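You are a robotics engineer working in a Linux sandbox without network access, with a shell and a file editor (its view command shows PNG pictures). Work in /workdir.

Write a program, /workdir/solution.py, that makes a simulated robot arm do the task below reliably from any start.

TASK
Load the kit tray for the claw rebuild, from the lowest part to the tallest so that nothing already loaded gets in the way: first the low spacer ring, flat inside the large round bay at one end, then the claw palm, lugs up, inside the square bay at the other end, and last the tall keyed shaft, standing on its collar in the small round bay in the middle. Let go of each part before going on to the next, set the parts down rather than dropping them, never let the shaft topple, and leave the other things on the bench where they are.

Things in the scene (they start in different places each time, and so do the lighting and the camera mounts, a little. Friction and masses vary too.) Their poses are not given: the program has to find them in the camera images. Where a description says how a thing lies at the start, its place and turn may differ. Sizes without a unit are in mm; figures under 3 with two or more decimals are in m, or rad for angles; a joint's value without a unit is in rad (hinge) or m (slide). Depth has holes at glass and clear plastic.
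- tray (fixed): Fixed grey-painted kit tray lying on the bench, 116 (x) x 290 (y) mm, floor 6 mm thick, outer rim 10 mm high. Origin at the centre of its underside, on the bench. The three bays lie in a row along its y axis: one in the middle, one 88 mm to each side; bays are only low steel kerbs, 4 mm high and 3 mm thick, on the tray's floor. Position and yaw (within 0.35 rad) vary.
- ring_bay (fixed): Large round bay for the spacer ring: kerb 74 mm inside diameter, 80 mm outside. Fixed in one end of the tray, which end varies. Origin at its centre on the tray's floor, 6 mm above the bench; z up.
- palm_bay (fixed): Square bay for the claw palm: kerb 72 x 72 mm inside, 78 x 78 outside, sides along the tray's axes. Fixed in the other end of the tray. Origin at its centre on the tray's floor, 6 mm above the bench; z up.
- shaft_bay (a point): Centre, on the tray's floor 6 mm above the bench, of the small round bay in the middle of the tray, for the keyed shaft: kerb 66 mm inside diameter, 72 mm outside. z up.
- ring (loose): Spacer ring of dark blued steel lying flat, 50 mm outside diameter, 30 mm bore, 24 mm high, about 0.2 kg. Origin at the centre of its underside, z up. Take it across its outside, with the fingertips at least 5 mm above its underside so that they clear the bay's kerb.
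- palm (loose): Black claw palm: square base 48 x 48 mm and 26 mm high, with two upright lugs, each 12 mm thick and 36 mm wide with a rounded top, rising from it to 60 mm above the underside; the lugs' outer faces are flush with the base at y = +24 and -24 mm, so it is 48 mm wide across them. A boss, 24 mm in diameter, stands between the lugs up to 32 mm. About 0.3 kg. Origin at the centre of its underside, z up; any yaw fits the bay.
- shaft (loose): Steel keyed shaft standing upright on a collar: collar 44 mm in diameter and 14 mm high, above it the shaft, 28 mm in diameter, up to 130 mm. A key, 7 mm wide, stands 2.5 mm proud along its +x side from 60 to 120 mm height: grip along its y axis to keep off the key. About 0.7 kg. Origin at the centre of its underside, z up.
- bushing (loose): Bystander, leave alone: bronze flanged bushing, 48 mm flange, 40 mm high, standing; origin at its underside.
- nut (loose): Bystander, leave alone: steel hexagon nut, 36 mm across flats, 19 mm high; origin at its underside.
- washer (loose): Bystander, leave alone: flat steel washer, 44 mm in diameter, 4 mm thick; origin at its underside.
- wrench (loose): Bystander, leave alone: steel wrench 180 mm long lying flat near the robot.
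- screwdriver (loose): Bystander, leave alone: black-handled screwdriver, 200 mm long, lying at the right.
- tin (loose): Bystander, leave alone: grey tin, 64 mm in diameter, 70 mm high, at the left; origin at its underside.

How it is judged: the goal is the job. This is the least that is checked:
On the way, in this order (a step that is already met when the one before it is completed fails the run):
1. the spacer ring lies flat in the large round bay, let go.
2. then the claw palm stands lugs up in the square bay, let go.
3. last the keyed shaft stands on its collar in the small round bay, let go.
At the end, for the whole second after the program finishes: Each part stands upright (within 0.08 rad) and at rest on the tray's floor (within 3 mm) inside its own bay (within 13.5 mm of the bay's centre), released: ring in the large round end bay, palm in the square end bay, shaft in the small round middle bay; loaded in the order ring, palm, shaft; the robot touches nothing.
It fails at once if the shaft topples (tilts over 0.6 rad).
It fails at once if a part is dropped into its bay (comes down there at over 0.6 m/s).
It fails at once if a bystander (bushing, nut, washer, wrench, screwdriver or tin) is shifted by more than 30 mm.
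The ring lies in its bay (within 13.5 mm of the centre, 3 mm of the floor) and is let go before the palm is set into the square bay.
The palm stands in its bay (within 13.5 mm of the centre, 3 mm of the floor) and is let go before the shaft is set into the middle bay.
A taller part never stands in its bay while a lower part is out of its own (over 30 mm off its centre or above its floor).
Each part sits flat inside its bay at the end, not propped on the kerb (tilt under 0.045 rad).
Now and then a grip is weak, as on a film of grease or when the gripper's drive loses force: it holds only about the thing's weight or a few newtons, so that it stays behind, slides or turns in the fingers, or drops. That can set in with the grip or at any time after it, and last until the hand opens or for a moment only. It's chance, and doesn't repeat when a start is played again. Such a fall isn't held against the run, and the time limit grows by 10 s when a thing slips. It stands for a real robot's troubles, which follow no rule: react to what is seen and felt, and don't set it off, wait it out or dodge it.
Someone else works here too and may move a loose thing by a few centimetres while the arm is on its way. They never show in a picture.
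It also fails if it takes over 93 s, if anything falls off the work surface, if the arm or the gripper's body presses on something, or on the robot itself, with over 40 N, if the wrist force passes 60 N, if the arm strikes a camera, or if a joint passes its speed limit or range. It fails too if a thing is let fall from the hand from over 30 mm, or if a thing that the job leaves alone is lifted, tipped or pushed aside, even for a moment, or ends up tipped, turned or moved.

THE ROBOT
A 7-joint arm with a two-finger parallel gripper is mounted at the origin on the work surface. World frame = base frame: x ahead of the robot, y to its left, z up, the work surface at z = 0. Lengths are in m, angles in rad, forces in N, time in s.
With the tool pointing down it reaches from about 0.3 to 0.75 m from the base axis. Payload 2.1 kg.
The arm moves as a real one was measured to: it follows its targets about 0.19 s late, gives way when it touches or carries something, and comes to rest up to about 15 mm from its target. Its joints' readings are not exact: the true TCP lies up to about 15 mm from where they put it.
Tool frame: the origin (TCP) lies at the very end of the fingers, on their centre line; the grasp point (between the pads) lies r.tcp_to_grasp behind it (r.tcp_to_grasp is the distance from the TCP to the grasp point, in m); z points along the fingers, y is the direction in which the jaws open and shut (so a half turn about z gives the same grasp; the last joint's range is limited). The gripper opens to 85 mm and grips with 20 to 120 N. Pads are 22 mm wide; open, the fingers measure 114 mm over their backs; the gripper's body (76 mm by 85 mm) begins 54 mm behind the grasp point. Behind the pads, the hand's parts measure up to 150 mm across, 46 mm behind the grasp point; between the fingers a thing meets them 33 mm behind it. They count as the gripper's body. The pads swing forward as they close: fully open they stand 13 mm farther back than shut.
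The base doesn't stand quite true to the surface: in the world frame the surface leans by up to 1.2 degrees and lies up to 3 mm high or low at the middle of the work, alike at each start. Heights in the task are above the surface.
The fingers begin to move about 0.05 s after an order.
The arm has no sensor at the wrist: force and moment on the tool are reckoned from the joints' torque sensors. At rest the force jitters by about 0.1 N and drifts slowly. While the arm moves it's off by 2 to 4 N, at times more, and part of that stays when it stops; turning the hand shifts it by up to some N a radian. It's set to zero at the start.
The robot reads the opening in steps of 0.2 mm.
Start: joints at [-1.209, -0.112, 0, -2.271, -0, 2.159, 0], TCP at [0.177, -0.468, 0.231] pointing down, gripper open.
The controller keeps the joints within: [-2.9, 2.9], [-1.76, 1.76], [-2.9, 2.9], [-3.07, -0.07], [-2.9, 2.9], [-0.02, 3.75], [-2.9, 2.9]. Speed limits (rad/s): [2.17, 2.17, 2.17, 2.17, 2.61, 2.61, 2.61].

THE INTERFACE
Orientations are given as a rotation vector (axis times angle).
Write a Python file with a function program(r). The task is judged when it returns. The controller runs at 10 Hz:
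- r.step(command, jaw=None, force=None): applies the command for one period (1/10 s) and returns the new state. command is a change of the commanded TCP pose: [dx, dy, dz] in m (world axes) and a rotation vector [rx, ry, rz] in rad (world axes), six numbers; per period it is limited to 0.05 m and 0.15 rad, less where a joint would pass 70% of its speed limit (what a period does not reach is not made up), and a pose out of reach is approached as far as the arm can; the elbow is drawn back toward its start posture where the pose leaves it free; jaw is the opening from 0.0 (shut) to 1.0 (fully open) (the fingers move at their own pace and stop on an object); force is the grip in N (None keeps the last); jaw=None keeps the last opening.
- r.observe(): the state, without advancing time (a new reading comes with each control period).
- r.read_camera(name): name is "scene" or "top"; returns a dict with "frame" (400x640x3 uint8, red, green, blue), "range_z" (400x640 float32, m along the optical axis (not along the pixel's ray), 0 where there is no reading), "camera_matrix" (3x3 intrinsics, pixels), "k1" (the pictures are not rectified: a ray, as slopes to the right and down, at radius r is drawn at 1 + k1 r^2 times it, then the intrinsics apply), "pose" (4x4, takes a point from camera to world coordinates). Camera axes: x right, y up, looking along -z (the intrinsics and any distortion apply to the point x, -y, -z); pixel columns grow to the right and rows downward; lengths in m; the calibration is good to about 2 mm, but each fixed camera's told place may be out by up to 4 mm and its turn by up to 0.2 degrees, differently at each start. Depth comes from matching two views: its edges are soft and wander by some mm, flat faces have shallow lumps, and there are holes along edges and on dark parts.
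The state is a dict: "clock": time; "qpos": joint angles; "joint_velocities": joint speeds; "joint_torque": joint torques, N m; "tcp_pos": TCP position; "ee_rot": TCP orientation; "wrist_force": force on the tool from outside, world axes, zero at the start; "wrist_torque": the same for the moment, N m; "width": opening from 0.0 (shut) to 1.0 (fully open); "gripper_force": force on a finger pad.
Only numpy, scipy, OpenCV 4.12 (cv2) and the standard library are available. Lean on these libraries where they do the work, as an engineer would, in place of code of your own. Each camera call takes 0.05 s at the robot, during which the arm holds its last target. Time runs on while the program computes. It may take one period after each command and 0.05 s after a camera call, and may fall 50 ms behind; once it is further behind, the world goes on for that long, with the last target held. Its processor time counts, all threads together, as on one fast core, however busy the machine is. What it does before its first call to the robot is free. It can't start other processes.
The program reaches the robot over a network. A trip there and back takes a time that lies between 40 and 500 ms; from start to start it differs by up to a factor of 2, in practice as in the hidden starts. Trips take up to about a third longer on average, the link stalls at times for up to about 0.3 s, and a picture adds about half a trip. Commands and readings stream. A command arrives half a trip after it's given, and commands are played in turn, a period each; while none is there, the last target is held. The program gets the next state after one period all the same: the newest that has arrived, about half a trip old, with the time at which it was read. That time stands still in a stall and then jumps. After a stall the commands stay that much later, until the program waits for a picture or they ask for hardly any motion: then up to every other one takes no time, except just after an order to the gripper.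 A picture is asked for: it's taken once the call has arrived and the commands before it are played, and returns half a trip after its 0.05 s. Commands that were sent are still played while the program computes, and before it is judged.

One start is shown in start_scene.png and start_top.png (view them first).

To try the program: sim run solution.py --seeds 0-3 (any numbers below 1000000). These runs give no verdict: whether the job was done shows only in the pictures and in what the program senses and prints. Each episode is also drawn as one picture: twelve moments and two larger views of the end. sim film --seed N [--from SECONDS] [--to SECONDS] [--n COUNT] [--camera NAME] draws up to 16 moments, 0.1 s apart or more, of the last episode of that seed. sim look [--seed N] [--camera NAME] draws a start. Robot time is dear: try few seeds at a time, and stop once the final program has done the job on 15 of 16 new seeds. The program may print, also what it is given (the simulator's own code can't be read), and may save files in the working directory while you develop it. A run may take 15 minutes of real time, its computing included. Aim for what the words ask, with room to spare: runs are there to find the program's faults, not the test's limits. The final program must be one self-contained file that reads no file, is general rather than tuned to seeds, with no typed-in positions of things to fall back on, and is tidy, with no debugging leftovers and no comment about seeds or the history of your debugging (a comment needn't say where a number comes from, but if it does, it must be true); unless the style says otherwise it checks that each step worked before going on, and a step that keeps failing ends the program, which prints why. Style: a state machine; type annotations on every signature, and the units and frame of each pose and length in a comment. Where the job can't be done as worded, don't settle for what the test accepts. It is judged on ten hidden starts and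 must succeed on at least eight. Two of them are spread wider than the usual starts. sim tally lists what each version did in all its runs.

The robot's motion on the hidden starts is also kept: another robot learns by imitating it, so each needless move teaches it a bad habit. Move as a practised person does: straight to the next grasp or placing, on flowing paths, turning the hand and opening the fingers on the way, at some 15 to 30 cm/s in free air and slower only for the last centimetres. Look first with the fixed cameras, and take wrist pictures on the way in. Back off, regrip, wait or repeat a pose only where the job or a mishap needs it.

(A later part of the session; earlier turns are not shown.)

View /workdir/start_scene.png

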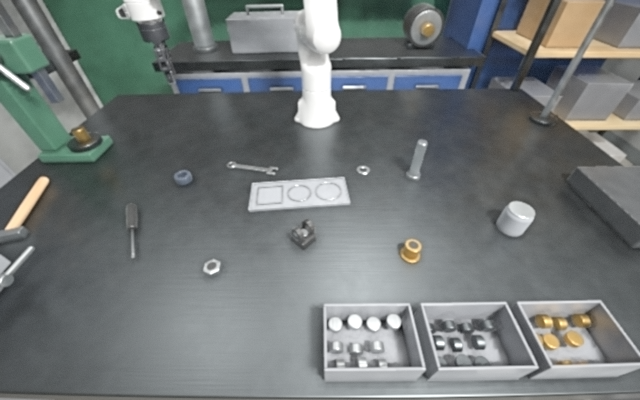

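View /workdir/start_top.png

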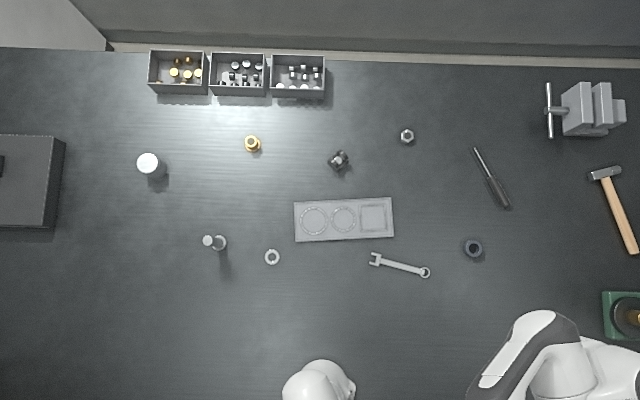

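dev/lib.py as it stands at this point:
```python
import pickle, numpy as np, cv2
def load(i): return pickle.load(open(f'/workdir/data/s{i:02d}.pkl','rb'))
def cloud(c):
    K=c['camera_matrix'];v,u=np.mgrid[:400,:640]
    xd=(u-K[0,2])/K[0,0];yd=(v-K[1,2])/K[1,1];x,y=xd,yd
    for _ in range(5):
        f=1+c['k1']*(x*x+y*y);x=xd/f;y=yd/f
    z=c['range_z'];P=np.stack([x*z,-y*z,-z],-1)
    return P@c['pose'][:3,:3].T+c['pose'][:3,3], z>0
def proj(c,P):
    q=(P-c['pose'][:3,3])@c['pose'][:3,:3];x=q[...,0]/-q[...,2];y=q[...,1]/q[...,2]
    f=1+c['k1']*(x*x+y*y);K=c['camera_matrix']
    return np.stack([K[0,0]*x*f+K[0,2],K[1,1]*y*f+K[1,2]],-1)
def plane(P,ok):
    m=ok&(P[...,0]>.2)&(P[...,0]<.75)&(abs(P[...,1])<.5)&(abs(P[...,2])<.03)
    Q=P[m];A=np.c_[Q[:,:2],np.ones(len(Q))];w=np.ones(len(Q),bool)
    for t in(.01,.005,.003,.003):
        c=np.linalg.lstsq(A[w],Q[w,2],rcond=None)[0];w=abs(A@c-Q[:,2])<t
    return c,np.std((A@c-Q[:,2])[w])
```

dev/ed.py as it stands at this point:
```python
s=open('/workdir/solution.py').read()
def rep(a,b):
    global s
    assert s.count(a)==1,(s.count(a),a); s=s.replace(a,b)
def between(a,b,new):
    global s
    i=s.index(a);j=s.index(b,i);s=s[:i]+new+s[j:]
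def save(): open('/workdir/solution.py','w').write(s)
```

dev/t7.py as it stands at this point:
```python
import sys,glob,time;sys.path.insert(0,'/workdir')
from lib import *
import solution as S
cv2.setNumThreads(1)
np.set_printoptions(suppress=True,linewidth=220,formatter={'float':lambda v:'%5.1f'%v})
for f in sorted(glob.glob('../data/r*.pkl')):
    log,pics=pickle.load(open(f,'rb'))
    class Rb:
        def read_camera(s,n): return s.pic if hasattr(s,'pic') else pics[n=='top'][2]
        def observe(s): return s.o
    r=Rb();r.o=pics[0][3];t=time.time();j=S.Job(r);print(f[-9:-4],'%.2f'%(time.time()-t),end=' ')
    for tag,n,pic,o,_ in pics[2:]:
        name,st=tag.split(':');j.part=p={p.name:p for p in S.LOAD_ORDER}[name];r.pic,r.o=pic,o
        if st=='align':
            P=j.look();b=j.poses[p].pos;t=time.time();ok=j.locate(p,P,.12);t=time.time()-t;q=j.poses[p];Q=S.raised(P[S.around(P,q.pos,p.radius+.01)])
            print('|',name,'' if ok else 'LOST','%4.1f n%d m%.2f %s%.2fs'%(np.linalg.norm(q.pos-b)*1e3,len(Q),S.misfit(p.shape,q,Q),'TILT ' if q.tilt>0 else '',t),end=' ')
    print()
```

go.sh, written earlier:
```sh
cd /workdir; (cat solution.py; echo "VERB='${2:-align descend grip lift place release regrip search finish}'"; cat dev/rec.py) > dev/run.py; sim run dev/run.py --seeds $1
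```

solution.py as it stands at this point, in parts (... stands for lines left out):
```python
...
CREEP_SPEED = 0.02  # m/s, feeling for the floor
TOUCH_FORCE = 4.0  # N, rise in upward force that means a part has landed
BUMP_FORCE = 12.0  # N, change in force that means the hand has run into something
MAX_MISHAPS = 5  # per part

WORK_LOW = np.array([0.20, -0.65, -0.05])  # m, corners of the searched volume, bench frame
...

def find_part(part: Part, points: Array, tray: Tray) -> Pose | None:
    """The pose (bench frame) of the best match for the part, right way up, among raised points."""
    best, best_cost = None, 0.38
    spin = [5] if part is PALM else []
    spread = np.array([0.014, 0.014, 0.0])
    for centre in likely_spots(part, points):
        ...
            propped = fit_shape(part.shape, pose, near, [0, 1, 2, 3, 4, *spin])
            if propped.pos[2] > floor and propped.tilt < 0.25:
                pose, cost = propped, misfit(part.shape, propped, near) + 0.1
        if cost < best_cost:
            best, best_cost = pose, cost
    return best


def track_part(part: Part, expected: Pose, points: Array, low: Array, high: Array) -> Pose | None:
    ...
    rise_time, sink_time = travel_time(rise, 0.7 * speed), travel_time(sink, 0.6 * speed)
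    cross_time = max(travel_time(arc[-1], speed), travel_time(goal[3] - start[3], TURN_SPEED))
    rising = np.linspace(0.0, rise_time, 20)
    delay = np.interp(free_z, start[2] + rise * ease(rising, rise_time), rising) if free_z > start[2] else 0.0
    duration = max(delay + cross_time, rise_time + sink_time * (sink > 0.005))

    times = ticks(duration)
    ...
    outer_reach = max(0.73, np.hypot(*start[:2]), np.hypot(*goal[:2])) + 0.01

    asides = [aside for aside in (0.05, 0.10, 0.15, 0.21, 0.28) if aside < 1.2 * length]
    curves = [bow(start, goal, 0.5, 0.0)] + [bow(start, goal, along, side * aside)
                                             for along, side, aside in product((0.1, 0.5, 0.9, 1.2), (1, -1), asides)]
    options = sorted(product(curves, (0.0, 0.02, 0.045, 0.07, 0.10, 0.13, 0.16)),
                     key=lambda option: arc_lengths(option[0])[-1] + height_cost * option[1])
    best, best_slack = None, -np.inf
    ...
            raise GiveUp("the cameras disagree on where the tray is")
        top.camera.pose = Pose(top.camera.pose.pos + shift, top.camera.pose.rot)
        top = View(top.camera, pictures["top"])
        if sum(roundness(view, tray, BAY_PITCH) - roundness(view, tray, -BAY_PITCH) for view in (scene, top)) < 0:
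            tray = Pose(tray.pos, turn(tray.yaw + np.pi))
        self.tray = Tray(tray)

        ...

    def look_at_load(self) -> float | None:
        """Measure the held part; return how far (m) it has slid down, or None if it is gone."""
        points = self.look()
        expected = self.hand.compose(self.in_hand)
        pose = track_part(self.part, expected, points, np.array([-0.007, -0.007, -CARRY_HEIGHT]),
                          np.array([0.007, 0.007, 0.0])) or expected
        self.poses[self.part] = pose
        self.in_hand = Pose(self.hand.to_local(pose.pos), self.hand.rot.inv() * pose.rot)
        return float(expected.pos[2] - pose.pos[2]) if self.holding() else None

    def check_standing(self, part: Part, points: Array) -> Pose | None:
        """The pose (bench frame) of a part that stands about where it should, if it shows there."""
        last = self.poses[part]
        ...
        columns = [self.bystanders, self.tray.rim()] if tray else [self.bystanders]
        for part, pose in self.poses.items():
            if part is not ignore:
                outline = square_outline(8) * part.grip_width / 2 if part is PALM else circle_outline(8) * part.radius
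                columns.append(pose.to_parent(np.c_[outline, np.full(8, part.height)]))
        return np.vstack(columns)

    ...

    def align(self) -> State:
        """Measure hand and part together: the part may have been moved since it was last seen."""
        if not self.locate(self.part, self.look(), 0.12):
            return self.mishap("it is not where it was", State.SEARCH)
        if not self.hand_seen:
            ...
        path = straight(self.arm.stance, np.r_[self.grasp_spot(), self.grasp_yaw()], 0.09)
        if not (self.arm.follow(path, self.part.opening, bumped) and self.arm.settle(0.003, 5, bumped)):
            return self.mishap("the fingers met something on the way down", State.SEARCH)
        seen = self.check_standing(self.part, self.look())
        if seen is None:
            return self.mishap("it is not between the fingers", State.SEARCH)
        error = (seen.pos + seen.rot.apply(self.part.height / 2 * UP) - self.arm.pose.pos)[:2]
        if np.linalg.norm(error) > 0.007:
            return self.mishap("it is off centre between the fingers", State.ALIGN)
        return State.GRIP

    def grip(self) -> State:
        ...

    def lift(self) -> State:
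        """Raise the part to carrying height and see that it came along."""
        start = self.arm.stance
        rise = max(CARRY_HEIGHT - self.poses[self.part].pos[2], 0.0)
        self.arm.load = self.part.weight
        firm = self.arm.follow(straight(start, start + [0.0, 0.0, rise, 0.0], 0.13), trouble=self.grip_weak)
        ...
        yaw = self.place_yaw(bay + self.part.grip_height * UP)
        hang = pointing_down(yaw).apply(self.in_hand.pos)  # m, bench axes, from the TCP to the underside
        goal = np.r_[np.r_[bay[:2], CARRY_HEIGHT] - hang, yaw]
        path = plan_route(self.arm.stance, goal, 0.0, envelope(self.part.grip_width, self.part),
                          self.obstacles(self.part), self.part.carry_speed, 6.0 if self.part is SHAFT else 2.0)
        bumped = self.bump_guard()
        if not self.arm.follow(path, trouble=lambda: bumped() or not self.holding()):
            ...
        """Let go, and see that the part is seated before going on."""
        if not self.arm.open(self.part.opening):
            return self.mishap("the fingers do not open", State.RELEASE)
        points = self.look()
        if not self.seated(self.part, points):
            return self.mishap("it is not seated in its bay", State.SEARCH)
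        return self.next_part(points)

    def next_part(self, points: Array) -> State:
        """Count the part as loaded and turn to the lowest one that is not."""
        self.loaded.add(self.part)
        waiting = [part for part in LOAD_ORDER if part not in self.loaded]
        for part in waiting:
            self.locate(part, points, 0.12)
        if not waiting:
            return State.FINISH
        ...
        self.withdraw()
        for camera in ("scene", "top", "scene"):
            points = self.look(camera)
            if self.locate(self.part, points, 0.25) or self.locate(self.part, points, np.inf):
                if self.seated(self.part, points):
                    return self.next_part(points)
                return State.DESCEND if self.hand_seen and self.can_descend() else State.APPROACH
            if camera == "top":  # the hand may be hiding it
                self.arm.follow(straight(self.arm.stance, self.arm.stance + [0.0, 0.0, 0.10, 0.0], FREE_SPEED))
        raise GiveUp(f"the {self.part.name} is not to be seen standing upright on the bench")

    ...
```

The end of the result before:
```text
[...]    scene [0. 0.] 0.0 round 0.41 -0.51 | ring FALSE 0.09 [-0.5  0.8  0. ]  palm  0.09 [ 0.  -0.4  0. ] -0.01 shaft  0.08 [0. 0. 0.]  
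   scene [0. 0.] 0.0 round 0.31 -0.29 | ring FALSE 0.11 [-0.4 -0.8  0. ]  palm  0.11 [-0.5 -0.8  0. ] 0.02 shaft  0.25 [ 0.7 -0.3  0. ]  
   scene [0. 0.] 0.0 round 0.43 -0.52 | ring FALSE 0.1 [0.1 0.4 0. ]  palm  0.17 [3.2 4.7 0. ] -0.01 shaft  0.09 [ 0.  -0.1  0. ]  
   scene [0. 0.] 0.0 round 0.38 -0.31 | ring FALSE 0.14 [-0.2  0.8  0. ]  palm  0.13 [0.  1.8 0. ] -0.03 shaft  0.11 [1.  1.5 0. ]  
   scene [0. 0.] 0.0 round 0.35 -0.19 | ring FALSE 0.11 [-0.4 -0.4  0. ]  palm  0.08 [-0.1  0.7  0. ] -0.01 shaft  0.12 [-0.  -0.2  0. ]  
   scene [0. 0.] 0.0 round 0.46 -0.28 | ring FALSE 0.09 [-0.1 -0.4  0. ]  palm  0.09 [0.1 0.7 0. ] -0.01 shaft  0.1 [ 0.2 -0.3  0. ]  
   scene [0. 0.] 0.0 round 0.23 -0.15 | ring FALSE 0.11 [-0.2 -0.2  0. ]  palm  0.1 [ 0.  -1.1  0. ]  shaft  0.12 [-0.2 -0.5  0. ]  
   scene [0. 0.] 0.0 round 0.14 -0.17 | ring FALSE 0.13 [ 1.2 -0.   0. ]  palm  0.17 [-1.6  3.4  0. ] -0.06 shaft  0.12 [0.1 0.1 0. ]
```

```bash
cd /workdir/dev; cat > t8.py <<'E'
import sys,time,glob;sys.path.insert(0,'/workdir')
from lib import *
import solution as S
np.set_printoptions(suppress=True,linewidth=170,precision=2)
class Rb:
    def __init__(s,d): s.d=d
    def read_camera(s,n): return s.d[n+'0']
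    def observe(s): return s.d['obs']
for f in sorted(glob.glob('/workdir/data/sx*.pkl')):
    d=pickle.load(open(f,'rb'));j=S.Job(Rb(d));V=[S.raised(S.View(j.cameras[n],d[n+'0']).points) for n in('scene','top')];print(f[-9:-4],end=' ')
    for P in(np.vstack(V),*V):
        p=S.RING;q=j.poses[p];o=S.find_part(p,P[~S.around(P,q.pos,.04)],j.tray);q=S.find_part(p,P,j.tray)
        m=lambda q:'%.2f/%d'%(S.misfit(p.shape,q,P[S.around(P,q.pos,.033)]),S.around(P,q.pos,.033).sum())
        print('|',m(q),o and (m(o),o.pos,round(o.tilt,2)),end=' ')
    print()
E
python3 t8.py
```

```text
46436 | 0.16/323 None | 0.08/203 ('0.35/162', array([ 0.64, -0.46,  0.  ]), 0.0) | 0.28/120 None 
46777 | 0.16/310 None | 0.09/171 ('0.31/143', array([ 0.63, -0.51,  0.  ]), 0.0) | 0.22/139 None 
51689 | 0.18/271 None | 0.11/125 ('0.34/139', array([ 0.59, -0.49,  0.  ]), 0.0) | 0.23/146 None 
52874 | 0.17/316 ('0.32/41', array([ 0.71, -0.41,  0.  ]), 0.0) | 0.10/176 ('0.31/40', array([ 0.71, -0.41,  0.  ]), 0.0) | 0.25/140 None 
53581 | 0.19/282 ('0.36/282', array([ 0.64, -0.47,  0.  ]), 0.0) | 0.11/128 None | 0.23/154 None 
54858 | 0.21/283 None | 0.14/160 ('0.35/152', array([ 0.63, -0.49,  0.  ]), 0.0) | 0.26/123 None 
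57053 | 0.19/283 None | 0.10/147 None | 0.21/136 None 
58559 | 0.19/266 None | 0.11/129 ('0.33/133', array([ 0.59, -0.5 ,  0.  ]), 0.0) | 0.26/137 None 
60432 | 0.18/279 ('0.37/268', array([ 0.6 , -0.46,  0.  ]), 0.0) | 0.11/147 None | 0.26/132 None 
67984 | 0.16/290 None | 0.09/149 ('0.36/120', array([ 0.55, -0.49,  0.  ]), 0.0) | 0.23/141 None 
70201 | 0.17/320 None | 0.11/184 ('0.36/135', array([ 0.57, -0.51,  0.  ]), 0.0) | 0.24/136 None 
71019 | 0.16/289 None | 0.09/164 None | 0.24/125 None 
71626 | 0.16/274 None | 0.09/131 None | 0.22/143 None 
76805 | 0.24/246 None | 0.13/92 ('0.34/121', array([ 0.57, -0.44,  0.  ]), 0.0) | 0.24/154 None 
83808 | 0.18/253 None | 0.15/88 None | 0.20/165 None
```

```bash
cd /workdir/dev; python3 - <<'E'
from ed import *
rep('''    best, best_cost = None, 0.38
''','''    best, best_rank = None, np.inf
''')
rep('''        if cost < best_cost:
            best, best_cost = pose, cost
    return best
''','''        edge = pose.pos[:2] + 0.4 * part.grip_width * circle_outline(16)
        bare = np.mean(cKDTree(near[:, :2]).query(edge)[0] > 0.007)  # share of its edge with no points
        if cost < 0.38 and cost + 0.3 * bare < best_rank:
            best, best_rank = pose, cost + 0.3 * bare
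    return best
''')
rep("if self.locate(self.part, points, 0.25) or self.locate(self.part, points, np.inf):","if self.locate(self.part, points, np.inf):")
between("        seen = self.check_standing(self.part, self.look())","        return State.GRIP","""        points = self.look()
        seen = self.check_standing(self.part, points)
        if seen is None:  # moved away, or only hidden by the hand: the grip will tell
            self.locate(self.part, points, LOOK_REACH)
            seen = self.poses[self.part]
        middle = seen.to_parent(self.part.height / 2 * UP)
        if np.linalg.norm((middle - self.arm.pose.pos)[:2]) > 0.007:
            return self.mishap("it is off centre between the fingers", State.ALIGN)
""")
rep("self.look(), 0.12)","self.look(), LOOK_REACH)");rep("points, 0.12)","points, LOOK_REACH)")
rep("MAX_MISHAPS =","LOOK_REACH = 0.12  # m around its last place in which a part is looked for\nMAX_MISHAPS =")
rep('''        if sum(roundness(view, tray, BAY_PITCH) - roundness(view, tray, -BAY_PITCH) for view in (scene, top)) < 0:
''','''        plus_end, minus_end = (roundness(scene, tray, along) + roundness(top, tray, along)
                               for along in (BAY_PITCH, -BAY_PITCH))
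        if minus_end > plus_end:
''')
rep('''                outline = square_outline(8) * part.grip_width / 2 if part is PALM else circle_outline(8) * part.radius
''','''                outline = (square_outline(8) * part.grip_width / 2 if part is PALM
                           else circle_outline(8) * part.radius)
''')
between("    curves = [bow(","    options = sorted","""    bows = [(0.5, 0.0), *product((0.1, 0.5, 0.9, 1.2), asides + [-aside for aside in asides])]
    curves = [bow(start, goal, along, aside) for along, aside in bows]
""")
rep('''        self.arm.follow(straight(self.arm.stance, self.arm.stance + [0.0, 0.0, 0.10, 0.0], FREE_SPEED))''','''        start = self.arm.stance
                self.arm.follow(straight(start, start + [0.0, 0.0, 0.10, 0.0], FREE_SPEED))''')
rep('''        path = plan_route(self.arm.stance, goal, 0.0, envelope(self.part.grip_width, self.part),
                          self.obstacles(self.part), self.part.carry_speed, 6.0 if self.part is SHAFT else 2.0)''','''        height_cost = 6.0 if self.part is SHAFT else 2.0  # the shaft is the one that a fall would topple
        path = plan_route(self.arm.stance, goal, 0.0, envelope(self.part.grip_width, self.part),
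                          self.obstacles(self.part), self.part.carry_speed, height_cost)''')
rep('''    delay = np.interp(free_z, start[2] + rise * ease(rising, rise_time), rising) if free_z > start[2] else 0.0
''','''    delay = np.interp(free_z, start[2] + rise * ease(rising, rise_time), rising) * (free_z > start[2])
''')
save()
E
awk 'length>110{print FILENAME": "FNR": "length}' ../solution.py; python3 t7.py | grep -cE "LOST|TILT"; sed -n '1,/^class State/p' ../solution.py | sed -n '1,75p;/^# ------* perception/,$p' | head -c 29000
```

```bash
cd /workdir; bash dev/go.sh 11,13,15-18 "descend release regrip search" | grep -v -E ":grip|drawn" | cut -c1-190
```

```text
../solution.py: 782: 113
0
"""Load the kit tray: spacer ring, then claw palm, then keyed shaft.

Units are m, rad, N and s throughout.

Frames:
  world  the robot's base frame, in which it reports its state and takes commands.
  bench  the world frame as the scene camera sees it, levelled so that the bench is z = 0.
  tool   origin at the TCP, z along the fingers, y along the jaws' travel.
  part   origin at the centre of a part's underside, z up.
  tray   origin at the centre of the tray's underside, y along its row of bays.
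A "stance" is [x, y, z, yaw] of the TCP in the bench frame, with the tool pointing down.

The joint readings misplace the hand by more than the bays allow, so before each grasp and each
placing the hand and the part are both measured in one picture from the scene camera.
"""
from __future__ import annotations

from collections import deque
from dataclasses import dataclass
from enum import Enum, auto
from itertools import product
from typing import Any, Callable, NamedTuple

import cv2
import numpy as np
from scipy.ndimage import gaussian_filter1d, map_coordinates
from scipy.optimize import least_squares
from scipy.spatial import cKDTree
from scipy.spatial.transform import Rotation
from scipy.special import expit

Array = np.ndarray
Shape = Callable[[Array], Array]  # points (N, 3) in a body's frame -> signed distances, m

PERIOD = 0.1  # s, one control step
LAG_STEPS = 3  # steps from a command to the reading that shows it
PICTURE_AGE = 0.085  # s by which a picture precedes the reading that comes with it
# The arm's links: length along x (m), twist about x (rad), length along the next joint's axis (m).
LINKS = [(0.0, 0.0, 0.333), (0.0, -np.pi / 2, 0.0), (0.0, np.pi / 2, 0.316), (0.0825, np.pi / 2, 0.0),
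         (-0.0825, -np.pi / 2, 0.384), (0.0, np.pi / 2, 0.0), (0.088, np.pi / 2, 0.0)]
DEAD_BANDS = np.array([0.003, 0.004, 0.002, 0.003, 0.016, 0.014, 0.012])  # rad a joint stops short
SAG = 0.0013  # m that the TCP sinks per N of load
MAX_OPENING = 0.085  # m
FINGER_GAP = 0.024  # m, between each open pad and the part
HOVER_GAP = 0.025  # m, TCP above a part's top before the descent
CARRY_HEIGHT = 0.030  # m, a carried part's underside above the bench
SIDE_MARGIN = 0.045  # m, room kept beside obstacles in passing
TOP_MARGIN = 0.018  # m, room kept above obstacles in passing
FREE_SPEED = 0.26  # m/s, with the hand empty
TURN_SPEED = 0.9  # rad/s
CREEP_SPEED = 0.02  # m/s, feeling for the floor
TOUCH_FORCE = 4.0  # N, rise in upward force that means a part has landed
BUMP_FORCE = 12.0  # N, change in force that means the hand has run into something
LOOK_REACH = 0.12  # m around its last place in which a part is looked for
MAX_MISHAPS = 5  # per part

WORK_LOW = np.array([0.20, -0.65, -0.05])  # m, corners of the searched volume, bench frame
WORK_HIGH = np.array([0.80, 0.65, 0.35])
TALLEST = 0.155  # m, bench frame; whatever is higher belongs to the robot
TRAY_HALF = np.array([0.058, 0.145])  # m, tray frame
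TRAY_FLOOR = 0.006  # m above the bench
TRAY_RIM = 0.010  # m above the bench
BAY_PITCH = 0.088  # m along the tray's y axis
KERB_GAP = 0.003  # m that must show between a part and its bay's kerb
UP = np.array([0.0, 0.0, 1.0])


class GiveUp(Exception):
    """The job cannot be finished; the message says why."""


# ---------------------------------------------------------------- geometry

class Pose(NamedTuple):
    """A body's frame within a parent frame."""
# ---------------------------------------------------------------- perception

class View:
    """One picture, with its depth as points in the bench frame."""

    def __init__(self, camera: Camera, picture: dict[str, Any]) -> None:
        self.camera = camera
        self.grey = cv2.cvtColor(picture["frame"], cv2.COLOR_RGB2GRAY).astype(np.float32)
        depth = picture["range_z"]
        kernel = np.ones((3, 3), np.uint8)
        spread = cv2.dilate(depth, kernel) - cv2.erode(np.where(depth > 0, depth, np.inf), kernel)
        solid = (depth > 0) & (spread < 0.025)  # readings on an edge hang in mid-air
        points = cv2.transform(camera.rays * depth[..., None], camera.pose.matrix())
        inside = cv2.inRange(points, WORK_LOW, WORK_HIGH) > 0
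        self.points = points.reshape(-1, 3)[np.flatnonzero(solid & inside)]  # m, bench frame

    def brightness(self, points: Array) -> Array:
        """Grey level at which points (..., 3) of the bench frame are drawn."""
        columns, rows = self.camera.project(points)
        return map_coordinates(self.grey, [rows, columns], order=1, mode="nearest")


class Camera:
    """A fixed camera, levelled on the bench in its first picture."""

    def __init__(self, picture: dict[str, Any]) -> None:
        self.matrix, self.k1 = picture["camera_matrix"], picture["k1"]
        rows, columns = np.indices(picture["range_z"].shape, dtype=np.float32)
        pixels = np.dstack([columns, rows]).reshape(-1, 1, 2)
        slopes = cv2.undistortPoints(pixels, self.matrix, np.array([self.k1, 0.0, 0.0, 0.0]))
        slopes = slopes.reshape(*rows.shape, 2)
        self.rays = np.dstack([slopes[..., 0], -slopes[..., 1], -np.ones_like(rows)])
        told = Pose(picture["pose"][:3, 3], Rotation.from_matrix(picture["pose"][:3, :3]))
        sparse = (self.rays[::4, ::4] * picture["range_z"][::4, ::4, None]).reshape(-1, 3)
        self.level = level_on_bench(told.to_parent(sparse))  # the world frame in the bench frame
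        self.pose = self.level.compose(told)  # bench frame

    def project(self, points: Array) -> tuple[Array, Array]:
        """Pixel columns and rows of points (..., 3) of the bench frame."""
        local = self.pose.to_local(points)
        right, down = -local[..., 0] / local[..., 2], local[..., 1] / local[..., 2]
        stretch = 1 + self.k1 * (right ** 2 + down ** 2)
        return (self.matrix[0, 0] * right * stretch + self.matrix[0, 2],
                self.matrix[1, 1] * down * stretch + self.matrix[1, 2])


def within(points: Array, low: Array, high: Array) -> Array:
    x, y, z = points.T
    return (x > low[0]) & (x < high[0]) & (y > low[1]) & (y < high[1]) & (z > low[2]) & (z < high[2])


def level_on_bench(points: Array) -> Pose:
    """The transform that takes the bench, seen among world-frame points, to z = 0."""
    points = points[within(points, WORK_LOW, np.r_[WORK_HIGH[:2], 0.05])]
    centre = points[:, :2].mean(axis=0)
    design = np.c_[points[:, :2] - centre, np.ones(len(points))]
    flat = np.ones(len(points), bool)
    for tolerance in (0.010, 0.005, 0.003, 0.003):
        plane = np.linalg.lstsq(design[flat], points[flat, 2], rcond=None)[0]
        flat = np.abs(design @ plane - points[:, 2]) < tolerance
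    rot = Rotation.from_rotvec([-plane[1], plane[0], 0.0])
    return Pose(np.r_[centre, 0.0] - rot.apply(np.r_[centre, plane[2]]), rot)


def thin(points: Array, count: int) -> Array:
    """At most `count` of the points, evenly picked."""
    return points[np.linspace(0, len(points) - 1, min(count, len(points))).astype(int)]


def occupancy(points: Array, cell: float) -> tuple[Array, tuple[Array, Array]]:
    """A grid over the work area with 1 in the cells (m) under bench-frame points, and those cells."""
    cells = tuple(((points[:, :2] - WORK_LOW[:2]) / cell).astype(int).T)
    grid = np.zeros(((WORK_HIGH - WORK_LOW)[:2] / cell).astype(int) + 2, np.uint8)
    grid[cells] = 1
    return grid, cells


def clusters(points: Array, gap: float) -> list[Array]:
    """Split bench-frame points into groups that are more than `gap` (m) apart, seen from above."""
    grid, cells = occupancy(points, gap / 3)
    labels = cv2.connectedComponents(cv2.dilate(grid, np.ones((3, 3), np.uint8)))[1][cells]
    return [points[labels == label] for label in np.flatnonzero(np.bincount(labels) >= 12)]


def raised(points: Array) -> Array:
    """The bench-frame points that are higher than the tray and lower than the robot."""
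    return points[(points[:, 2] > TRAY_RIM + 0.004) & (points[:, 2] < TALLEST)]


def around(points: Array, centre: Array, radius: float) -> Array:
    """Which of the points are within a radius (m) of the vertical through the centre."""
    return np.hypot(points[:, 0] - centre[0], points[:, 1] - centre[1]) < radius


def as_columns(points: Array) -> Array:
    """The highest of the bench-frame points in each cell of a coarse grid: (x, y, top), m."""
    points = points[np.argsort(-points[:, 2])]
    return points[np.unique(np.round(points[:, :2] / 0.012), axis=0, return_index=True)[1]]


def mismatch(distances: Array) -> Array:
    """From 0, all the distances (m, last axis) nil, to 1, none of them small."""
    return np.mean(distances ** 2 / (distances ** 2 + 0.003 ** 2), axis=-1)


def misfit(shape: Shape, pose: Pose, points: Array) -> float:
    return float(mismatch(shape(pose.to_local(points))))


def search_shape(shape: Shape, guesses: list[Pose], points: Array, low: Array, high: Array) -> Pose:
    """The best fitting of the guesses, each tried over a grid of shifts (m, bench axes)."""
    step = 0.0035
    axes = [step * np.arange(round(a / step), round(b / step) + 1) for a, b in zip(low, high)]
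    shifts = np.array(list(product(*axes)))
    shifted = (thin(points, 80) - shifts[:, None]).reshape(-1, 3)
    costs = np.array([mismatch(shape(guess.to_local(shifted)).reshape(len(shifts), -1)) for guess in guesses])
    guess, shift = np.unravel_index(costs.argmin(), costs.shape)
    return Pose(guesses[guess].pos + shifts[shift], guesses[guess].rot)


def fit_shape(shape: Shape, guess: Pose, points: Array, free: list[int], hold: float = 1.0) -> Pose:
    """Refine a shape's pose on points.

    `free` picks what may change, out of shifts along x, y, z (0-2) and turns about them (3-5).
    `hold` weighs a pull toward the guess, which settles what the points leave open.
    """
    points = thin(points, 500)
    pull = hold * np.array([1.0, 1.0, 1.0, 0.3, 0.3, 0.3])[free]

    def moved(values: Array) -> Pose:
        change = np.zeros(6)
        change[free] = values
        return Pose(guess.pos + 0.01 * change[:3], Rotation.from_rotvec(0.1 * change[3:]) * guess.rot)

    def residuals(values: Array) -> Array:
        distances = shape(moved(values).to_local(points)) / 0.002
        return np.r_[np.sign(distances) * np.sqrt(np.log1p(distances ** 2)), pull * values]  # Cauchy loss

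    return moved(least_squares(residuals, np.zeros(len(free)), ftol=1e-3, max_nfev=12).x)


def likely_spots(part: Part, points: Array) -> Array:
    """Places (x, y; m, bench frame) where points at the part's height fill a patch of its size."""
    cell = 0.004
    level = (points[:, 2] > part.height - 0.007) & (points[:, 2] < part.height + TRAY_RIM + 0.003)
    grid = cv2.dilate(occupancy(points[level], cell)[0], np.ones((3, 3), np.uint8)).astype(np.float32)
    reach = part.grip_width / 2 + cell
    radius = cell * np.hypot(*(np.indices((23, 23)) - 11))
    patch, surround = radius < reach, (radius > reach + 0.005) & (radius < reach + 0.012)
    score = cv2.filter2D(grid, -1, (patch - 0.5 * surround) / patch.sum())
    score = cv2.GaussianBlur(score, (0, 0), 1.0)
    peaks = (score > 0.15) & (score == cv2.dilate(score, np.ones((7, 7), np.uint8)))
    return WORK_LOW[:2] + (np.argwhere(peaks) + 0.5) * cell


def find_part(part: Part, points: Array, tray: Tray) -> Pose | None:
    """The pose (bench frame) of the best match for the part, right way up, among raised points."""
    best, best_rank = None, np.inf
    spin = [5] if part is PALM else []
    spread = np.array([0.014, 0.014, 0.0])
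    for centre in likely_spots(part, points):
        near = points[around(points, centre, part.radius + 0.012)]
        floor = tray.support(np.r_[centre, 0.0])
        if len(near) < 40 or abs(np.percentile(near[:, 2], 85) - floor - part.height) > 0.012:
            continue
        guesses = [Pose(np.r_[centre, floor], turn(step * np.pi / 12)) for step in range(12 if spin else 1)]
        guess = search_shape(part.shape, guesses, near, -spread, spread)
        near = points[around(points, guess.pos, part.radius + 0.008)]
        if len(near) < 40:
            continue
        pose = fit_shape(part.shape, guess, near, [0, 1, *spin])
        cost = misfit(part.shape, pose, near)
        if cost > 0.3:  # it may be propped on an edge
            propped = fit_shape(part.shape, pose, near, [0, 1, 2, 3, 4, *spin])
            if propped.pos[2] > floor and propped.tilt < 0.25:
                pose, cost = propped, misfit(part.shape, propped, near) + 0.1
        edge = pose.pos[:2] + 0.4 * part.grip_width * circle_outline(16)
        bare = np.mean(cKDTree(near[:, :2]).query(edge)[0] > 0.007)  # share of its edge with no points
        if cost < 0.38 and cost + 0.3 * bare < best_rank:
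            best, best_rank = pose, cost + 0.3 * bare
    return best


def track_part(part: Part, expected: Pose, points: Array, low: Array, high: Array) -> Pose | None:
    """The part's pose (bench frame), if it shows within the shifts low..high (m) of the expected.

    The hand may hide much of it, so the expected pose gives way only to a clearly better fit.
    """
    local = expected.to_local(points)
    points = points[around(local, np.zeros(2), part.radius + 0.015) & (local[:, 2] < part.height + 0.01)]
    if len(points) < 30:
        return None
    free = list(range(6 if part is PALM else 5))
    near, far = (fit_shape(part.shape, guess, points, free, hold=12.0)
                 for guess in (expected, search_shape(part.shape, [expected], points, low, high)))
    pose = far if misfit(part.shape, far, points) < misfit(part.shape, near, points) - 0.08 else near
    return pose if misfit(part.shape, pose, points) < 0.5 else None


def find_hand(expected: Pose, opening: float, points: Array, spread: Array) -> Array | None:
    """The TCP's position (m, bench frame), searched within `spread` (m, per axis) of the expected."""
    half = np.array([0.045, 0.08]) + spread.max()
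    points = points[within(expected.to_local(points), np.r_[-half, -0.165], np.r_[half, -0.05])]
    if len(points) < 200:
        return None
    shape = hand_shape(opening)
    pose = fit_shape(shape, search_shape(shape, [expected], points, -spread, spread), points, [0, 1, 2])
    return pose.pos if misfit(shape, pose, points) < 0.4 else None


def find_tray(view: View) -> Pose:
    """The tray's pose in the bench frame, up to a half turn, from its step in the depth."""
    low = view.points[view.points[:, 2] < TRAY_RIM + 0.004]
    floor = max(clusters(low[low[:, 2] > TRAY_FLOOR - 0.001], 0.006), key=len, default=[])
    if len(floor) < 500:
        raise GiveUp("the tray is not in sight")
    floor = thin(floor, 2000)
    centre = floor[:, :2].mean(axis=0)
    across = np.linalg.eigh(np.cov(floor[:, :2].T))[1][:, 0]
    start = np.r_[centre, np.arctan2(across[1], across[0])]

    def placed(values: Array) -> Pose:
        return Pose(np.r_[values[:2], 0.0], turn(values[2]))

    def outside(values: Array, points: Array) -> Array:
        return np.max(np.abs(placed(values).to_local(points)[:, :2]) - TRAY_HALF, axis=1)

    low = low[within(low, np.r_[centre - 0.18, -1.0], np.r_[centre + 0.18, 1.0])]
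    border = low[np.abs(outside(start, low)) < 0.014]

    def residuals(values: Array) -> Array:
        step = (TRAY_FLOOR + 0.001) * expit(-outside(values, border) / 0.002)
        return (step - border[:, 2]) / 0.003

    return placed(least_squares(residuals, start, loss="soft_l1", ftol=1e-4, x_scale=[1, 1, 8]).x)


def roundness(view: View, tray: Pose, along: float) -> float:
    """How much more the kerb at `along` (m, tray y) looks like the large circle than the square."""

    def contrast(outline: Array, size: float) -> float:
        sizes = size + np.linspace(-0.0035, 0.0035, 7)
        flat = sizes[:, None, None] * outline + [0.0, along]
        points = np.dstack([flat, np.full(flat.shape[:2], TRAY_FLOOR + 0.002)])
        return float(view.brightness(tray.to_parent(points)).std(axis=0).mean())

    differ = np.abs(circle_outline(96)).min(axis=1) > 0.6  # toward the square's corners
    circle = contrast(circle_outline(96)[differ], 0.0385)
    square = contrast(square_outline(96)[differ], 0.0375)
    return (circle - square) / (circle + square)


def find_key(shaft: Pose, views: list[View]) -> float:
    """Heading (rad, bench frame) of the key of the shaft that stands at the given pose.

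    The key shows as a dark stripe. Where no view shows one, it is on the side that none faces.
    """
    normals = np.c_[circle_outline(72), np.zeros(72)]
    score = np.zeros(len(normals))
    for view in views:
        near = raised(view.points[around(view.points, shaft.pos, 0.03)])
        pose = fit_shape(shaft_shape, shaft, near, [0, 1]) if len(near) > 30 else shaft
        toward = (view.camera.pose.pos - pose.pos) * [1.0, 1.0, 0.0]
        distance = np.linalg.norm(toward)
        beside = 0.005 * np.cross(UP, toward / distance)

        def darkness(low: float, high: float) -> Array:
            line = pose.pos + 0.015 * normals + np.linspace(low, high, 12)[:, None, None] * UP
            flanks = np.minimum(view.brightness(line + beside), view.brightness(line - beside))
            return np.maximum(np.median(1 - view.brightness(line) / (flanks + 1), axis=0), 0.0)

        stripe = darkness(0.066, 0.108) - darkness(0.028, 0.050)
        facing = expit((normals @ toward / distance + 0.2) / 0.1)
        plain = 0.03 + 0.03 * (normals @ toward / distance)  # what a key would show at the least
        score += facing * (stripe - plain) * min(distance / 0.3, 1.0)
    best = normals[np.argmax(gaussian_filter1d(score, 2.0, mode="wrap"))]
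    return float(np.arctan2(best[1], best[0]))


# ---------------------------------------------------------------- planning

def envelope(opening: float, load: Part | None = None) -> Array:
    """Boxes around the hand and its load: half size along tool x and y, underside above the TCP, m."""
    boxes = [(0.014, opening / 2 + 0.015, 0.0), (0.020, 0.075, 0.045), (0.040, 0.043, 0.070),
             (0.100, 0.100, 0.170)]
    if load is not None:
        boxes.append((min(load.radius, 0.025), min(load.radius, 0.025), -load.grip_height))
    return np.array(boxes)


def clearance(stances: Array, boxes: Array, obstacles: Array) -> Array:
    """Room between each stance and each obstacle column (x, y, top; bench frame), in margins."""
    dx, dy, dz = (obstacles[None, :, axis] - stances[:, None, axis] for axis in range(3))
    cos, sin = np.cos(stances[:, 3:]), np.sin(stances[:, 3:])
    x, y = np.abs(cos * dx + sin * dy), np.abs(cos * dy - sin * dx)
    return np.min([np.maximum(np.maximum(x - half_x, y - half_y) / SIDE_MARGIN, (under - dz) / TOP_MARGIN)
                   for half_x, half_y, under in boxes], axis=0)


def travel_time(distance: float, speed: float) -> float:
    """Duration (s) of an eased move over a distance at no more than the given speed."""
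    cruise = abs(distance) / speed
    return max(cruise + min(0.7, np.sqrt(0.7 * cruise)), 0.3)


def ease(times: Array, duration: float) -> Array:
    """Progress from 0 to 1 over a duration (s), with a smooth ramp in speed at each end."""
    ramp = min(0.7, duration / 2)

    def ramped(t: Array) -> Array:
        early = np.clip(t, 0.0, ramp)
        return (early - ramp / np.pi * np.sin(np.pi * early / ramp)) / 2 + np.maximum(t - ramp, 0.0)

    return (ramped(times) - ramped(times - duration + ramp)) / (duration - ramp)


def ticks(duration: float) -> Array:
    return np.arange(1, int(np.ceil(duration / PERIOD - 1e-6)) + 1) * PERIOD


def straight(start: Array, goal: Array, speed: float) -> Array:
    """Stances, one per step, along a line; any sideways correction is made in its first part."""
    duration = max(travel_time(np.linalg.norm((goal - start)[:3]), speed),
                   travel_time(goal[3] - start[3], TURN_SPEED))
    times = ticks(duration)
    early, whole = ease(times, 0.7 * duration), ease(times, duration)
    return start + (goal - start) * np.c_[early, early, whole, early]


def bow(start: Array, goal: Array, along: float, aside: float) -> Array:
    """Points (x, y; m, bench frame) of a curve that is drawn toward a point beside the chord.

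    That point lies at the share `along` of the chord and `aside` (m) to its left.
    """
    chord = goal[:2] - start[:2]
    left = np.array([-chord[1], chord[0]]) / max(np.linalg.norm(chord), 1e-6)
    share = np.linspace(0.0, 1.0, 31)[:, None]
    return start[:2] + share ** 2 * chord + 2 * share * (1 - share) * (along * chord + aside * left)


def arc_lengths(curve: Array) -> Array:
    return np.r_[0.0, np.cumsum(np.linalg.norm(np.diff(curve, axis=0), axis=1))]


def sweep(start: Array, goal: Array, curve: Array, free_z: float, height: float, speed: float) -> Array:
    """Stances, one per step, of a move whose rise, crossing and descent flow into each other.

    It leaves its place once above `free_z` and follows the curve at `height` (m, bench frame).
    """
    arc = arc_lengths(curve)
    rise, sink = height - start[2], height - goal[2]
    rise_time, sink_time = travel_time(rise, 0.7 * speed), travel_time(sink, 0.6 * speed)
    cross_time = max(travel_time(arc[-1], speed), travel_time(goal[3] - start[3], TURN_SPEED))
    rising = np.linspace(0.0, rise_time, 20)
    delay = np.interp(free_z, start[2] + rise * ease(rising, rise_time), rising) * (free_z > start[2])
    duration = max(delay + cross_time, rise_time + sink_time * (sink > 0.005))

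    times = ticks(duration)
    crossed = ease(times - delay, cross_time)
    x, y = (np.interp(crossed * arc[-1], arc, curve[:, axis]) for axis in range(2))
    z = start[2] + rise * ease(times, rise_time) - sink * ease(times - duration + sink_time, sink_time)
    return np.c_[x, y, z, start[3] + (goal[3] - start[3]) * crossed]


def plan_route(start: Array, goal: Array, free_z: float, boxes: Array, obstacles: Array,
               speed: float, height_cost: float) -> Array:
    """The shortest sweep between two stances that clears the obstacles, or else the roomiest.

    `height_cost` is the detour (m) that is worth making to stay one metre lower.
    """
    length = np.linalg.norm((goal - start)[:2])
    lowest = max(start[2], goal[2], free_z + TOP_MARGIN)
    passing = clearance(np.linspace(start, goal, 12) * [1, 1, 0, 1], boxes, obstacles).min(axis=0)
    obstacles = obstacles[passing < 5.0]
    at_ends = clearance(np.array([start, goal]), boxes, obstacles).min(axis=0)
    wanted = np.minimum(1.0, at_ends - 0.2 * np.abs(at_ends) - 0.05)  # no more than the ends allow
    inner_reach = min(0.33, np.hypot(*start[:2]), np.hypot(*goal[:2])) - 0.01  # m from the base axis
    outer_reach = max(0.73, np.hypot(*start[:2]), np.hypot(*goal[:2])) + 0.01

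    asides = [aside for aside in (0.05, 0.10, 0.15, 0.21, 0.28) if aside < 1.2 * length]
    bows = [(0.5, 0.0), *product((0.1, 0.5, 0.9, 1.2), asides + [-aside for aside in asides])]
    curves = [bow(start, goal, along, aside) for along, aside in bows]
    options = sorted(product(curves, (0.0, 0.02, 0.045, 0.07, 0.10, 0.13, 0.16)),
                     key=lambda option: arc_lengths(option[0])[-1] + height_cost * option[1])
    best, best_slack = None, -np.inf
    for curve, extra in options:
        path = sweep(start, goal, curve, free_z, lowest + extra, speed)
        reach = np.hypot(path[:, 0], path[:, 1])
        slack = np.min(clearance(path, boxes, obstacles) - wanted, initial=1.0)
        slack = min(slack, (reach.min() - inner_reach) / 0.05, (outer_reach - reach.max()) / 0.05)
        if slack >= 0.0:
            return path
        if slack > best_slack:
            best, best_slack = path, slack
    return best


def choose_yaw(yaws: Array, costs: Array, spot: Array, boxes: Array, obstacles: Array) -> float:
    """The cheapest hand yaw (rad) that has room at a TCP position and is in the wrist's range."""
    stances = np.c_[np.tile(spot, (len(yaws), 1)), yaws]
    room = clearance(stances, boxes, obstacles).min(axis=1)
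    wrist = np.abs(yaws - np.arctan2(spot[1], spot[0]))
    return float(yaws[np.argmin(costs + 8.0 * np.maximum(0.6 - room, 0.0) + 100.0 * (wrist > 2.5))])


# ---------------------------------------------------------------- the arm

def jacobian(joints: Array, tcp: Array) -> Array:
    """TCP shift and turn (6 rows; m and rad, world axes) per rad of each joint (7 columns)."""
    origin, axes, columns = np.zeros(3), np.eye(3), []
    for (reach, twist, rise), angle in zip(LINKS, joints):
        origin = origin + reach * axes[:, 0]
        axes = axes @ Rotation.from_euler("XZ", [twist, angle]).as_matrix()
        origin = origin + rise * axes[:, 2]
        columns.append(np.r_[np.cross(axes[:, 2], tcp - origin), axes[:, 2]])
    return np.array(columns).T


class Arm:
    """Drives the robot through stances, making up for its friction and sag."""

    def __init__(self, robot: Any, level: Pose) -> None:
        self.robot = robot
        self.level = level  # the world frame in the bench frame
        self.state = robot.observe()
        self.sent = self.reading()  # the commanded TCP pose, bench frame
        self.offset = np.zeros(3)  # m, bench frame: where the TCP is seen, less its reading
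        self.aims = deque([np.r_[self.sent.pos, self.sent.yaw]] * 5, maxlen=5)  # stances less the offset
        self.load = 0.0  # N, weight in the hand
        # Added to the commands; m and rad, bench axes.
        self.lead = np.zeros(6)  # against friction and the load
        self.trim = np.zeros(6)  # against whatever error remains

    def reading(self) -> Pose:
        """The TCP pose by the joint readings, bench frame."""
        return self.level.compose(Pose(self.state["tcp_pos"], Rotation.from_rotvec(self.state["ee_rot"])))

    @property
    def pose(self) -> Pose:
        """The best estimate of the TCP pose, bench frame."""
        reading = self.reading()
        return Pose(reading.pos + self.offset, reading.rot)

    @property
    def velocity(self) -> Array:
        """Of the TCP, m/s, world axes."""
        return jacobian(self.state["qpos"], self.state["tcp_pos"])[:3] @ self.state["joint_velocities"]

    @property
    def stance(self) -> Array:
        """The stance last asked for."""
        return self.aims[-1] + np.r_[self.offset, 0.0]

    @property
    def opening(self) -> float:
        """Between the pads, m."""
        return float(self.state["width"]) * MAX_OPENING

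    @property
    def force(self) -> Array:
        """On the tool from outside, N, world axes."""
        return np.asarray(self.state["wrist_force"])

    def step(self, stance: Array, opening: float | None = None, grip: float | None = None,
             steer: bool = False) -> None:
        """One period toward a stance; `steer` corrects the tracking, for use in free air."""
        aim = stance - np.r_[self.offset, 0.0]
        if steer:
            self.update_lead(aim)
            self.update_trim()
        self.aims.append(aim)
        extra = self.lead + self.trim
        target = Pose(aim[:3] + extra[:3], Rotation.from_rotvec(extra[3:]) * pointing_down(aim[3]))
        change = np.array([target.pos - self.sent.pos, (target.rot * self.sent.rot.inv()).as_rotvec()])
        jaw = None if opening is None else opening / MAX_OPENING
        self.state = self.robot.step(self.level.rot.inv().apply(change).ravel(), jaw=jaw, force=grip)
        self.sent = target

    def error(self, aim: Array) -> Array:
        """From the reading to an aim: shift and turn, m and rad, bench axes."""
        reading = self.reading()
        return np.r_[aim[:3] - reading.pos, (pointing_down(aim[3]) * reading.rot.inv()).as_rotvec()]

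    def update_lead(self, aim: Array) -> None:
        """Lead each joint by its dead band in the direction that it still has to go."""
        weighted = jacobian(self.state["qpos"], self.state["tcp_pos"]) * DEAD_BANDS
        to_go = DEAD_BANDS * (np.linalg.pinv(weighted) @ self.error(aim))  # rad per joint
        wanted = weighted @ np.tanh(to_go / 0.004)
        wanted[2] += SAG * self.load
        self.lead += 0.5 * (wanted - self.lead)

    def update_trim(self) -> None:
        """Integrate the error along the axes that are nearly at rest; in fast moves let it fade."""
        moved = np.abs(np.diff(self.aims, axis=0)).max(axis=0)
        level = 1 / (1 + (moved[2] / 0.003) ** 2)
        calm = 1 / (1 + (np.hypot(*moved[:2]) / 0.004) ** 2 + (moved[3] / 0.03) ** 2)
        gains = 0.1 * np.maximum(level, 0.3) * np.full(6, calm)
        gains[2] = 0.1 * level
        fade = 0.2 * np.array([1 - calm, 1 - calm, 1 - level, 1 - calm, 1 - calm, 1 - calm])
        limit = np.repeat([0.015, 0.03], 3)
        self.trim = np.clip((1 - fade) * self.trim + gains * self.error(self.aims[-LAG_STEPS]), -limit, limit)

    def follow(self, path: Array, opening: float | None = None,
               trouble: Callable[[], bool] | None = None) -> bool:
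        """Run through the stances; if `trouble` show
```

```text
seed 11: ran (33.39 s, 0.24 s of it while the program computed)
  peaks (forces smoothed over 0.04 s; joint_speed as a share of its limit): {'wrist_N': 10.85, 'joint_speed': 0.53}
  printed:
    tray [491.1 -47.4   0. ] 2.82 {'ring': array([ 590., -318.]), 'palm': array([518., 293.]), 'shaft': array([693., 103.])} key 3.14
      4.4 ring:descend   off [-5.1  3.1 -5.2] trk [-1.2  1.   1.8] part [ 0.9 -2.7 -1.4] tilt 0.00 yaw 0.06 w 85.1 g 0 F [2.8 0.4 0.7]
      9.8 ring:release   off [-6.1  1.6 -3.5] trk [-1.1 -0.4  0.3] part [-1.3 -0.2 -0.3] tilt 0.00 yaw 0.06 w 85.1 g 0 F [2.  0.8 1.3]
     14.4 palm:descend   off [-7.1 -3.8 -6.4] trk [-0.3 -1.7  1.5] part [ 1.1  1.1 -1.4] tilt 0.00 yaw -1.47 w 85.1 g 0 F [-0.8 -0.   1.3]
     20.0 palm:release   off [-6.4 -0.5 -5.5] trk [-0.9  2.  -0.3] part [-0.8  1.8 -0.3] tilt 0.00 yaw -1.91 w 85.1 g 0 F [-0.7 -0.3  0.5]
     24.7 shaft:descend  off [-6.3 -0.6 -5.7] trk [ 1.1 -1.4 -1.2] part [-0.6  1.6  0.4] tilt 0.00 yaw 0.00 w 76.1 g 0 F [1.3 0.1 0.2]
     30.8 shaft:release  off [-6.   0.5 -5.1] trk [-0.3  0.5  0. ] part [-0.5  1.9 -0.7] tilt 0.01 yaw 0.00 w 76.1 g 0 F [2.5 1.1 1. ]
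    The ring, the palm and the shaft are seated in their bays.
    log 46777
seed 13: ran (34.76 s, 0.25 s of it while the program computed)
  peaks (forces smoothed over 0.04 s; joint_speed as a share of its limit): {'wrist_N': 12.98, 'joint_speed': 0.44}; upsets: ['ring was moved 32 mm at 3.6 s']
  printed:
    tray [457.1  91.7   0. ] -0.17 {'ring': array([403., 369.]), 'palm': array([ 333., -293.]), 'shaft': array([571.,  77.])} key -0.17
      6.4 ring:descend   off [-6.9 -3.6 -4.2] trk [-1.1  0.4 -0.6] part [1.3 0.3 1. ] tilt 0.00 yaw -0.58 w 85.1 g 0 F [ 1.4 -0.5  1.5]
     11.7 ring:release   off [-7.3 -1.8 -4.2] trk [-0.6 -1.5 -0.1] part [-0.9 -3.1 -0.7] tilt 0.02 yaw -0.58 w 85.1 g 0 F [ 1.3 -0.8  0. ]
     16.9 palm:descend   off [-7.1  5.4 -2.9] trk [0.8 0.5 1.3] part [-0.3 -0.9 -1.1] tilt 0.00 yaw -1.00 w 85.1 g 0 F [2.2 0.4 0.7]
     23.4 palm:release   off [-7.7  2.6 -3.1] trk [ 2.4 -1.7  0.8] part [ 0.8 -1.  -0.9] tilt 0.02 yaw -0.17 w 85.1 g 0 F [ 2.4 -1.8  0.4]
     27.4 shaft:descend  off [-7.4  0.5 -4.8] trk [ 3.4  0.5 -1. ] part [-3.3  0.1  0.5] tilt 0.00 yaw -0.17 w 76.1 g 0 F [ 2.6 -1.8  0.7]
     32.1 shaft:release  off [-7.1 -0.3 -3.4] trk [ 0.2 -0.4  0.1] part [-1.6 -1.4  0.1] tilt 0.05 yaw -0.17 w 76.1 g 0 F [ 3.2 -3.   0.9]
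    The ring, the palm and the shaft are seated in their bays.
    log 76805
seed 15: ran (37.78 s, 0.37 s of it while the program computed)
  peaks (forces smoothed over 0.04 s; joint_speed as a share of its limit): {'wrist_N': 9.48, 'joint_speed': 0.46}
  printed:
    tray [586.   40.1   0. ] 2.82 {'ring': array([512., 405.]), 'palm': array([685., -58.]), 'shaft': array([ 514., -355.])} key 3.05
      6.6 ring:descend   off [-6.5 -1.6 -6.6] trk [-1.2 -2.4  0.6] part [1.3 1.5 0.6] tilt 0.00 yaw -0.79 w 85.1 g 0 F [-1.   0.7  0.7]
     13.7 ring:release   off [-7.5  1.8 -7.9] trk [1.  2.3 1.3] part [-1.   3.  -0.8] tilt 0.01 yaw -0.79 w 85.1 g 0 F [-1.8  0.3  0.6]
     17.8 palm:descend   off [-7.3  2.1 -8.2] trk [-1.5  0.3  1.2] part [ 1.6 -0.2 -1.4] tilt 0.00 yaw 0.48 w 85.1 g 0 F [-3.8 -1.   0.9]
     23.2 palm:release   off [-6.9 -0.5 -8.2] trk [-1.3 -0.2 -0.2] part [-0.7 -1.8  0. ] tilt 0.03 yaw -0.31 w 85.1 g 0 F [-3.2  0.1  2.1]
     28.0 shaft:descend  off [-5.8  2.7 -7.9] trk [ 1.4  0.5 -1.1] part [-0.4 -0.5 -0.8] tilt 0.00 yaw -0.09 w 76.1 g 0 F [-3.2  0.   1.4]
     35.3 shaft:release  off [-7.2  0.7 -8.4] trk [-0.  -2.2  0. ] part [-2.1 -2.5  0.3] tilt 0.01 yaw -0.09 w 76.1 g 0 F [-4.   0.1  1.1]
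    The ring, the palm and the shaft are seated in their bays.
    log 54289
seed 16: ran (36.25 s, 0.35 s of it while the program computed)
  peaks (forces smoothed over 0.04 s; joint_speed as a share of its limit): {'wrist_N': 10.02, 'joint_speed': 0.37}; upsets: ['ring was moved 20 mm at 3.0 s']
  printed:
    tray [535.6 -87.3   0. ] -0.11 {'ring': array([575., 133.]), 'palm': array([501., 445.]), 'shaft': array([ 351., -350.])} key -0.09
      5.9 ring:descend   off [-3.2  0.9 -8.7] trk [-2.9 -2.1 -0.2] part [3.1 1.6 1.9] tilt 0.00 yaw -1.27 w 85.1 g 0 F [-0.3  0.1 -0.3]
     11.2 ring:release   off [-3.2  4.3 -8.3] trk [-2.4 -0.3  0. ] part [-2.4  0.2 -0.7] tilt 0.01 yaw -1.27 w 85.1 g 0 F [-0.8  0.3 -0.1]
     16.3 palm:descend   off [-2.7 -0.2 -7.3] trk [-0.7 -1.3  1.6] part [ 2.7  0.9 -2.5] tilt 0.00 yaw 0.76 w 85.1 g 0 F [ 3.6  4.9 -0.2]
     23.4 palm:release   off [-3.4  6.3 -7.5] trk [1.6 2.3 1.1] part [0.1 3.9 0.3] tilt 0.01 yaw -0.12 w 85.1 g 0 F [ 3.4  1.6 -0.4]
     27.1 shaft:descend  off [ 0.   7.1 -8. ] trk [-0.4  1.8  0.1] part [ 0.8 -1.  -0.9] tilt 0.00 yaw -0.09 w 76.1 g 0 F [4.  2.3 1. ]
     33.6 shaft:release  off [-2.7  5.1 -8. ] trk [ 1.4 -0.9  0.7] part [-2.3 -1.1  0. ] tilt 0.02 yaw -0.09 w 76.1 g 0 F [ 3.1  1.6 -0.6]
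    The ring, the palm and the shaft are seated in their bays.
    log 75377
seed 17: ran (37.47 s, 0.26 s of it while the program computed)
  peaks (forces smoothed over 0.04 s; joint_speed as a share of its limit): {'wrist_N': 9.26, 'joint_speed': 0.42}
  printed:
    tray [ 442.2 -127.4    0. ] 3.05 {'ring': array([710.,  27.]), 'palm': array([537., 450.]), 'shaft': array([ 497., -380.])} key -1.92
      5.8 ring:descend   off [-4.5  1.2 -7.9] trk [-1.7 -0.1  1.8] part [ 1.9  0.3 -2.1] tilt 0.00 yaw -0.21 w 85.1 g 0 F [-1.8 -1.   0.6]
     12.2 ring:release   off [-4.7  3.2 -6.3] trk [0.3 1.3 0.1] part [ 0.3  1.6 -0.7] tilt 0.02 yaw -0.21 w 85.1 g 0 F [-1.  -1.9  0.7]
     18.0 palm:descend   off [-5.6 -0.7 -7.9] trk [-0.1 -1.4  1.2] part [ 0.1  1.2 -1.3] tilt 0.00 yaw -1.52 w 85.1 g 0 F [0.4 1.  0.5]
     24.4 palm:release   off [-5.2  1.1 -7.5] trk [-0.8  1.2 -0.3] part [-0.7  1.   0. ] tilt 0.01 yaw -1.67 w 85.1 g 0 F [ 1.5 -0.5  1.3]
     28.7 shaft:descend  off [-2.3  2.5 -7.2] trk [ 1.8  0.1 -1.1] part [-0.6  0.7  1.1] tilt 0.00 yaw -1.82 w 76.1 g 0 F [1.8 1.8 0.6]
     34.8 shaft:release  off [-4.4  2.4 -6.8] trk [-0.4  0.  -0.1] part [-1.3  0.6 -0.4] tilt 0.01 yaw -1.82 w 76.1 g 0 F [1.6 0.5 0.5]
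    The ring, the palm and the shaft are seated in their bays.
    log 63601
seed 18: ran (35.98 s, 0.23 s of it while the program computed)
  peaks (forces smoothed over 0.04 s; joint_speed as a share of its limit): {'wrist_N': 9.74, 'joint_speed': 0.31}; upsets: ['ring was moved 35 mm at 2.5 s']
  printed:
    tray [444.5 -95.2   0. ] 2.84 {'ring': array([580., -53.]), 'palm': array([587., 340.]), 'shaft': array([ 456., -383.])} key -2.88
      5.6 ring:descend   off [-4.8  3.9 -8.1] trk [-1.3  0.7  1.9] part [ 1.  -0.7 -2.5] tilt 0.00 yaw -0.01 w 85.1 g 0 F [ 1.  -5.2 -0.2]
     11.3 ring:release   off [-5.3  5.7 -7.1] trk [-0.1 -0.   0.1] part [-0.3  0.5 -0.5] tilt 0.02 yaw -0.01 w 85.1 g 0 F [ 0.6 -2.6  0. ]
     16.2 palm:descend   off [-3.9  1.3 -8.2] trk [-1.2 -1.6  1. ] part [ 2.3  1.7 -1.6] tilt 0.00 yaw 1.35 w 85.1 g 0 F [ 4.7 -3.9  0.9]
     22.2 palm:release   off [-4.9  4.4 -7.5] trk [-1.1  1.3 -0.1] part [-1.5  0.9  0.2] tilt 0.01 yaw 1.26 w 85.1 g 0 F [ 4.2 -4.6  0.2]
     26.6 shaft:descend  off [-3.6  5.1 -8.2] trk [ 2.1 -0.2 -0.9] part [-1.1  1.4  2. ] tilt 0.00 yaw 0.26 w 76.1 g 0 F [ 0.3 -4.1 -0.6]
     33.4 shaft:release  off [-4.7  5.4 -8. ] trk [ 0.4 -0.2 -0.1] part [-0.3  0.4 -0.8] tilt 0.01 yaw 0.26 w 76.1 g 0 F [ 0.8 -3.1  0.5]
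    The ring, the palm and the shaft are seated in their bays.
    log 63892
6 run
```

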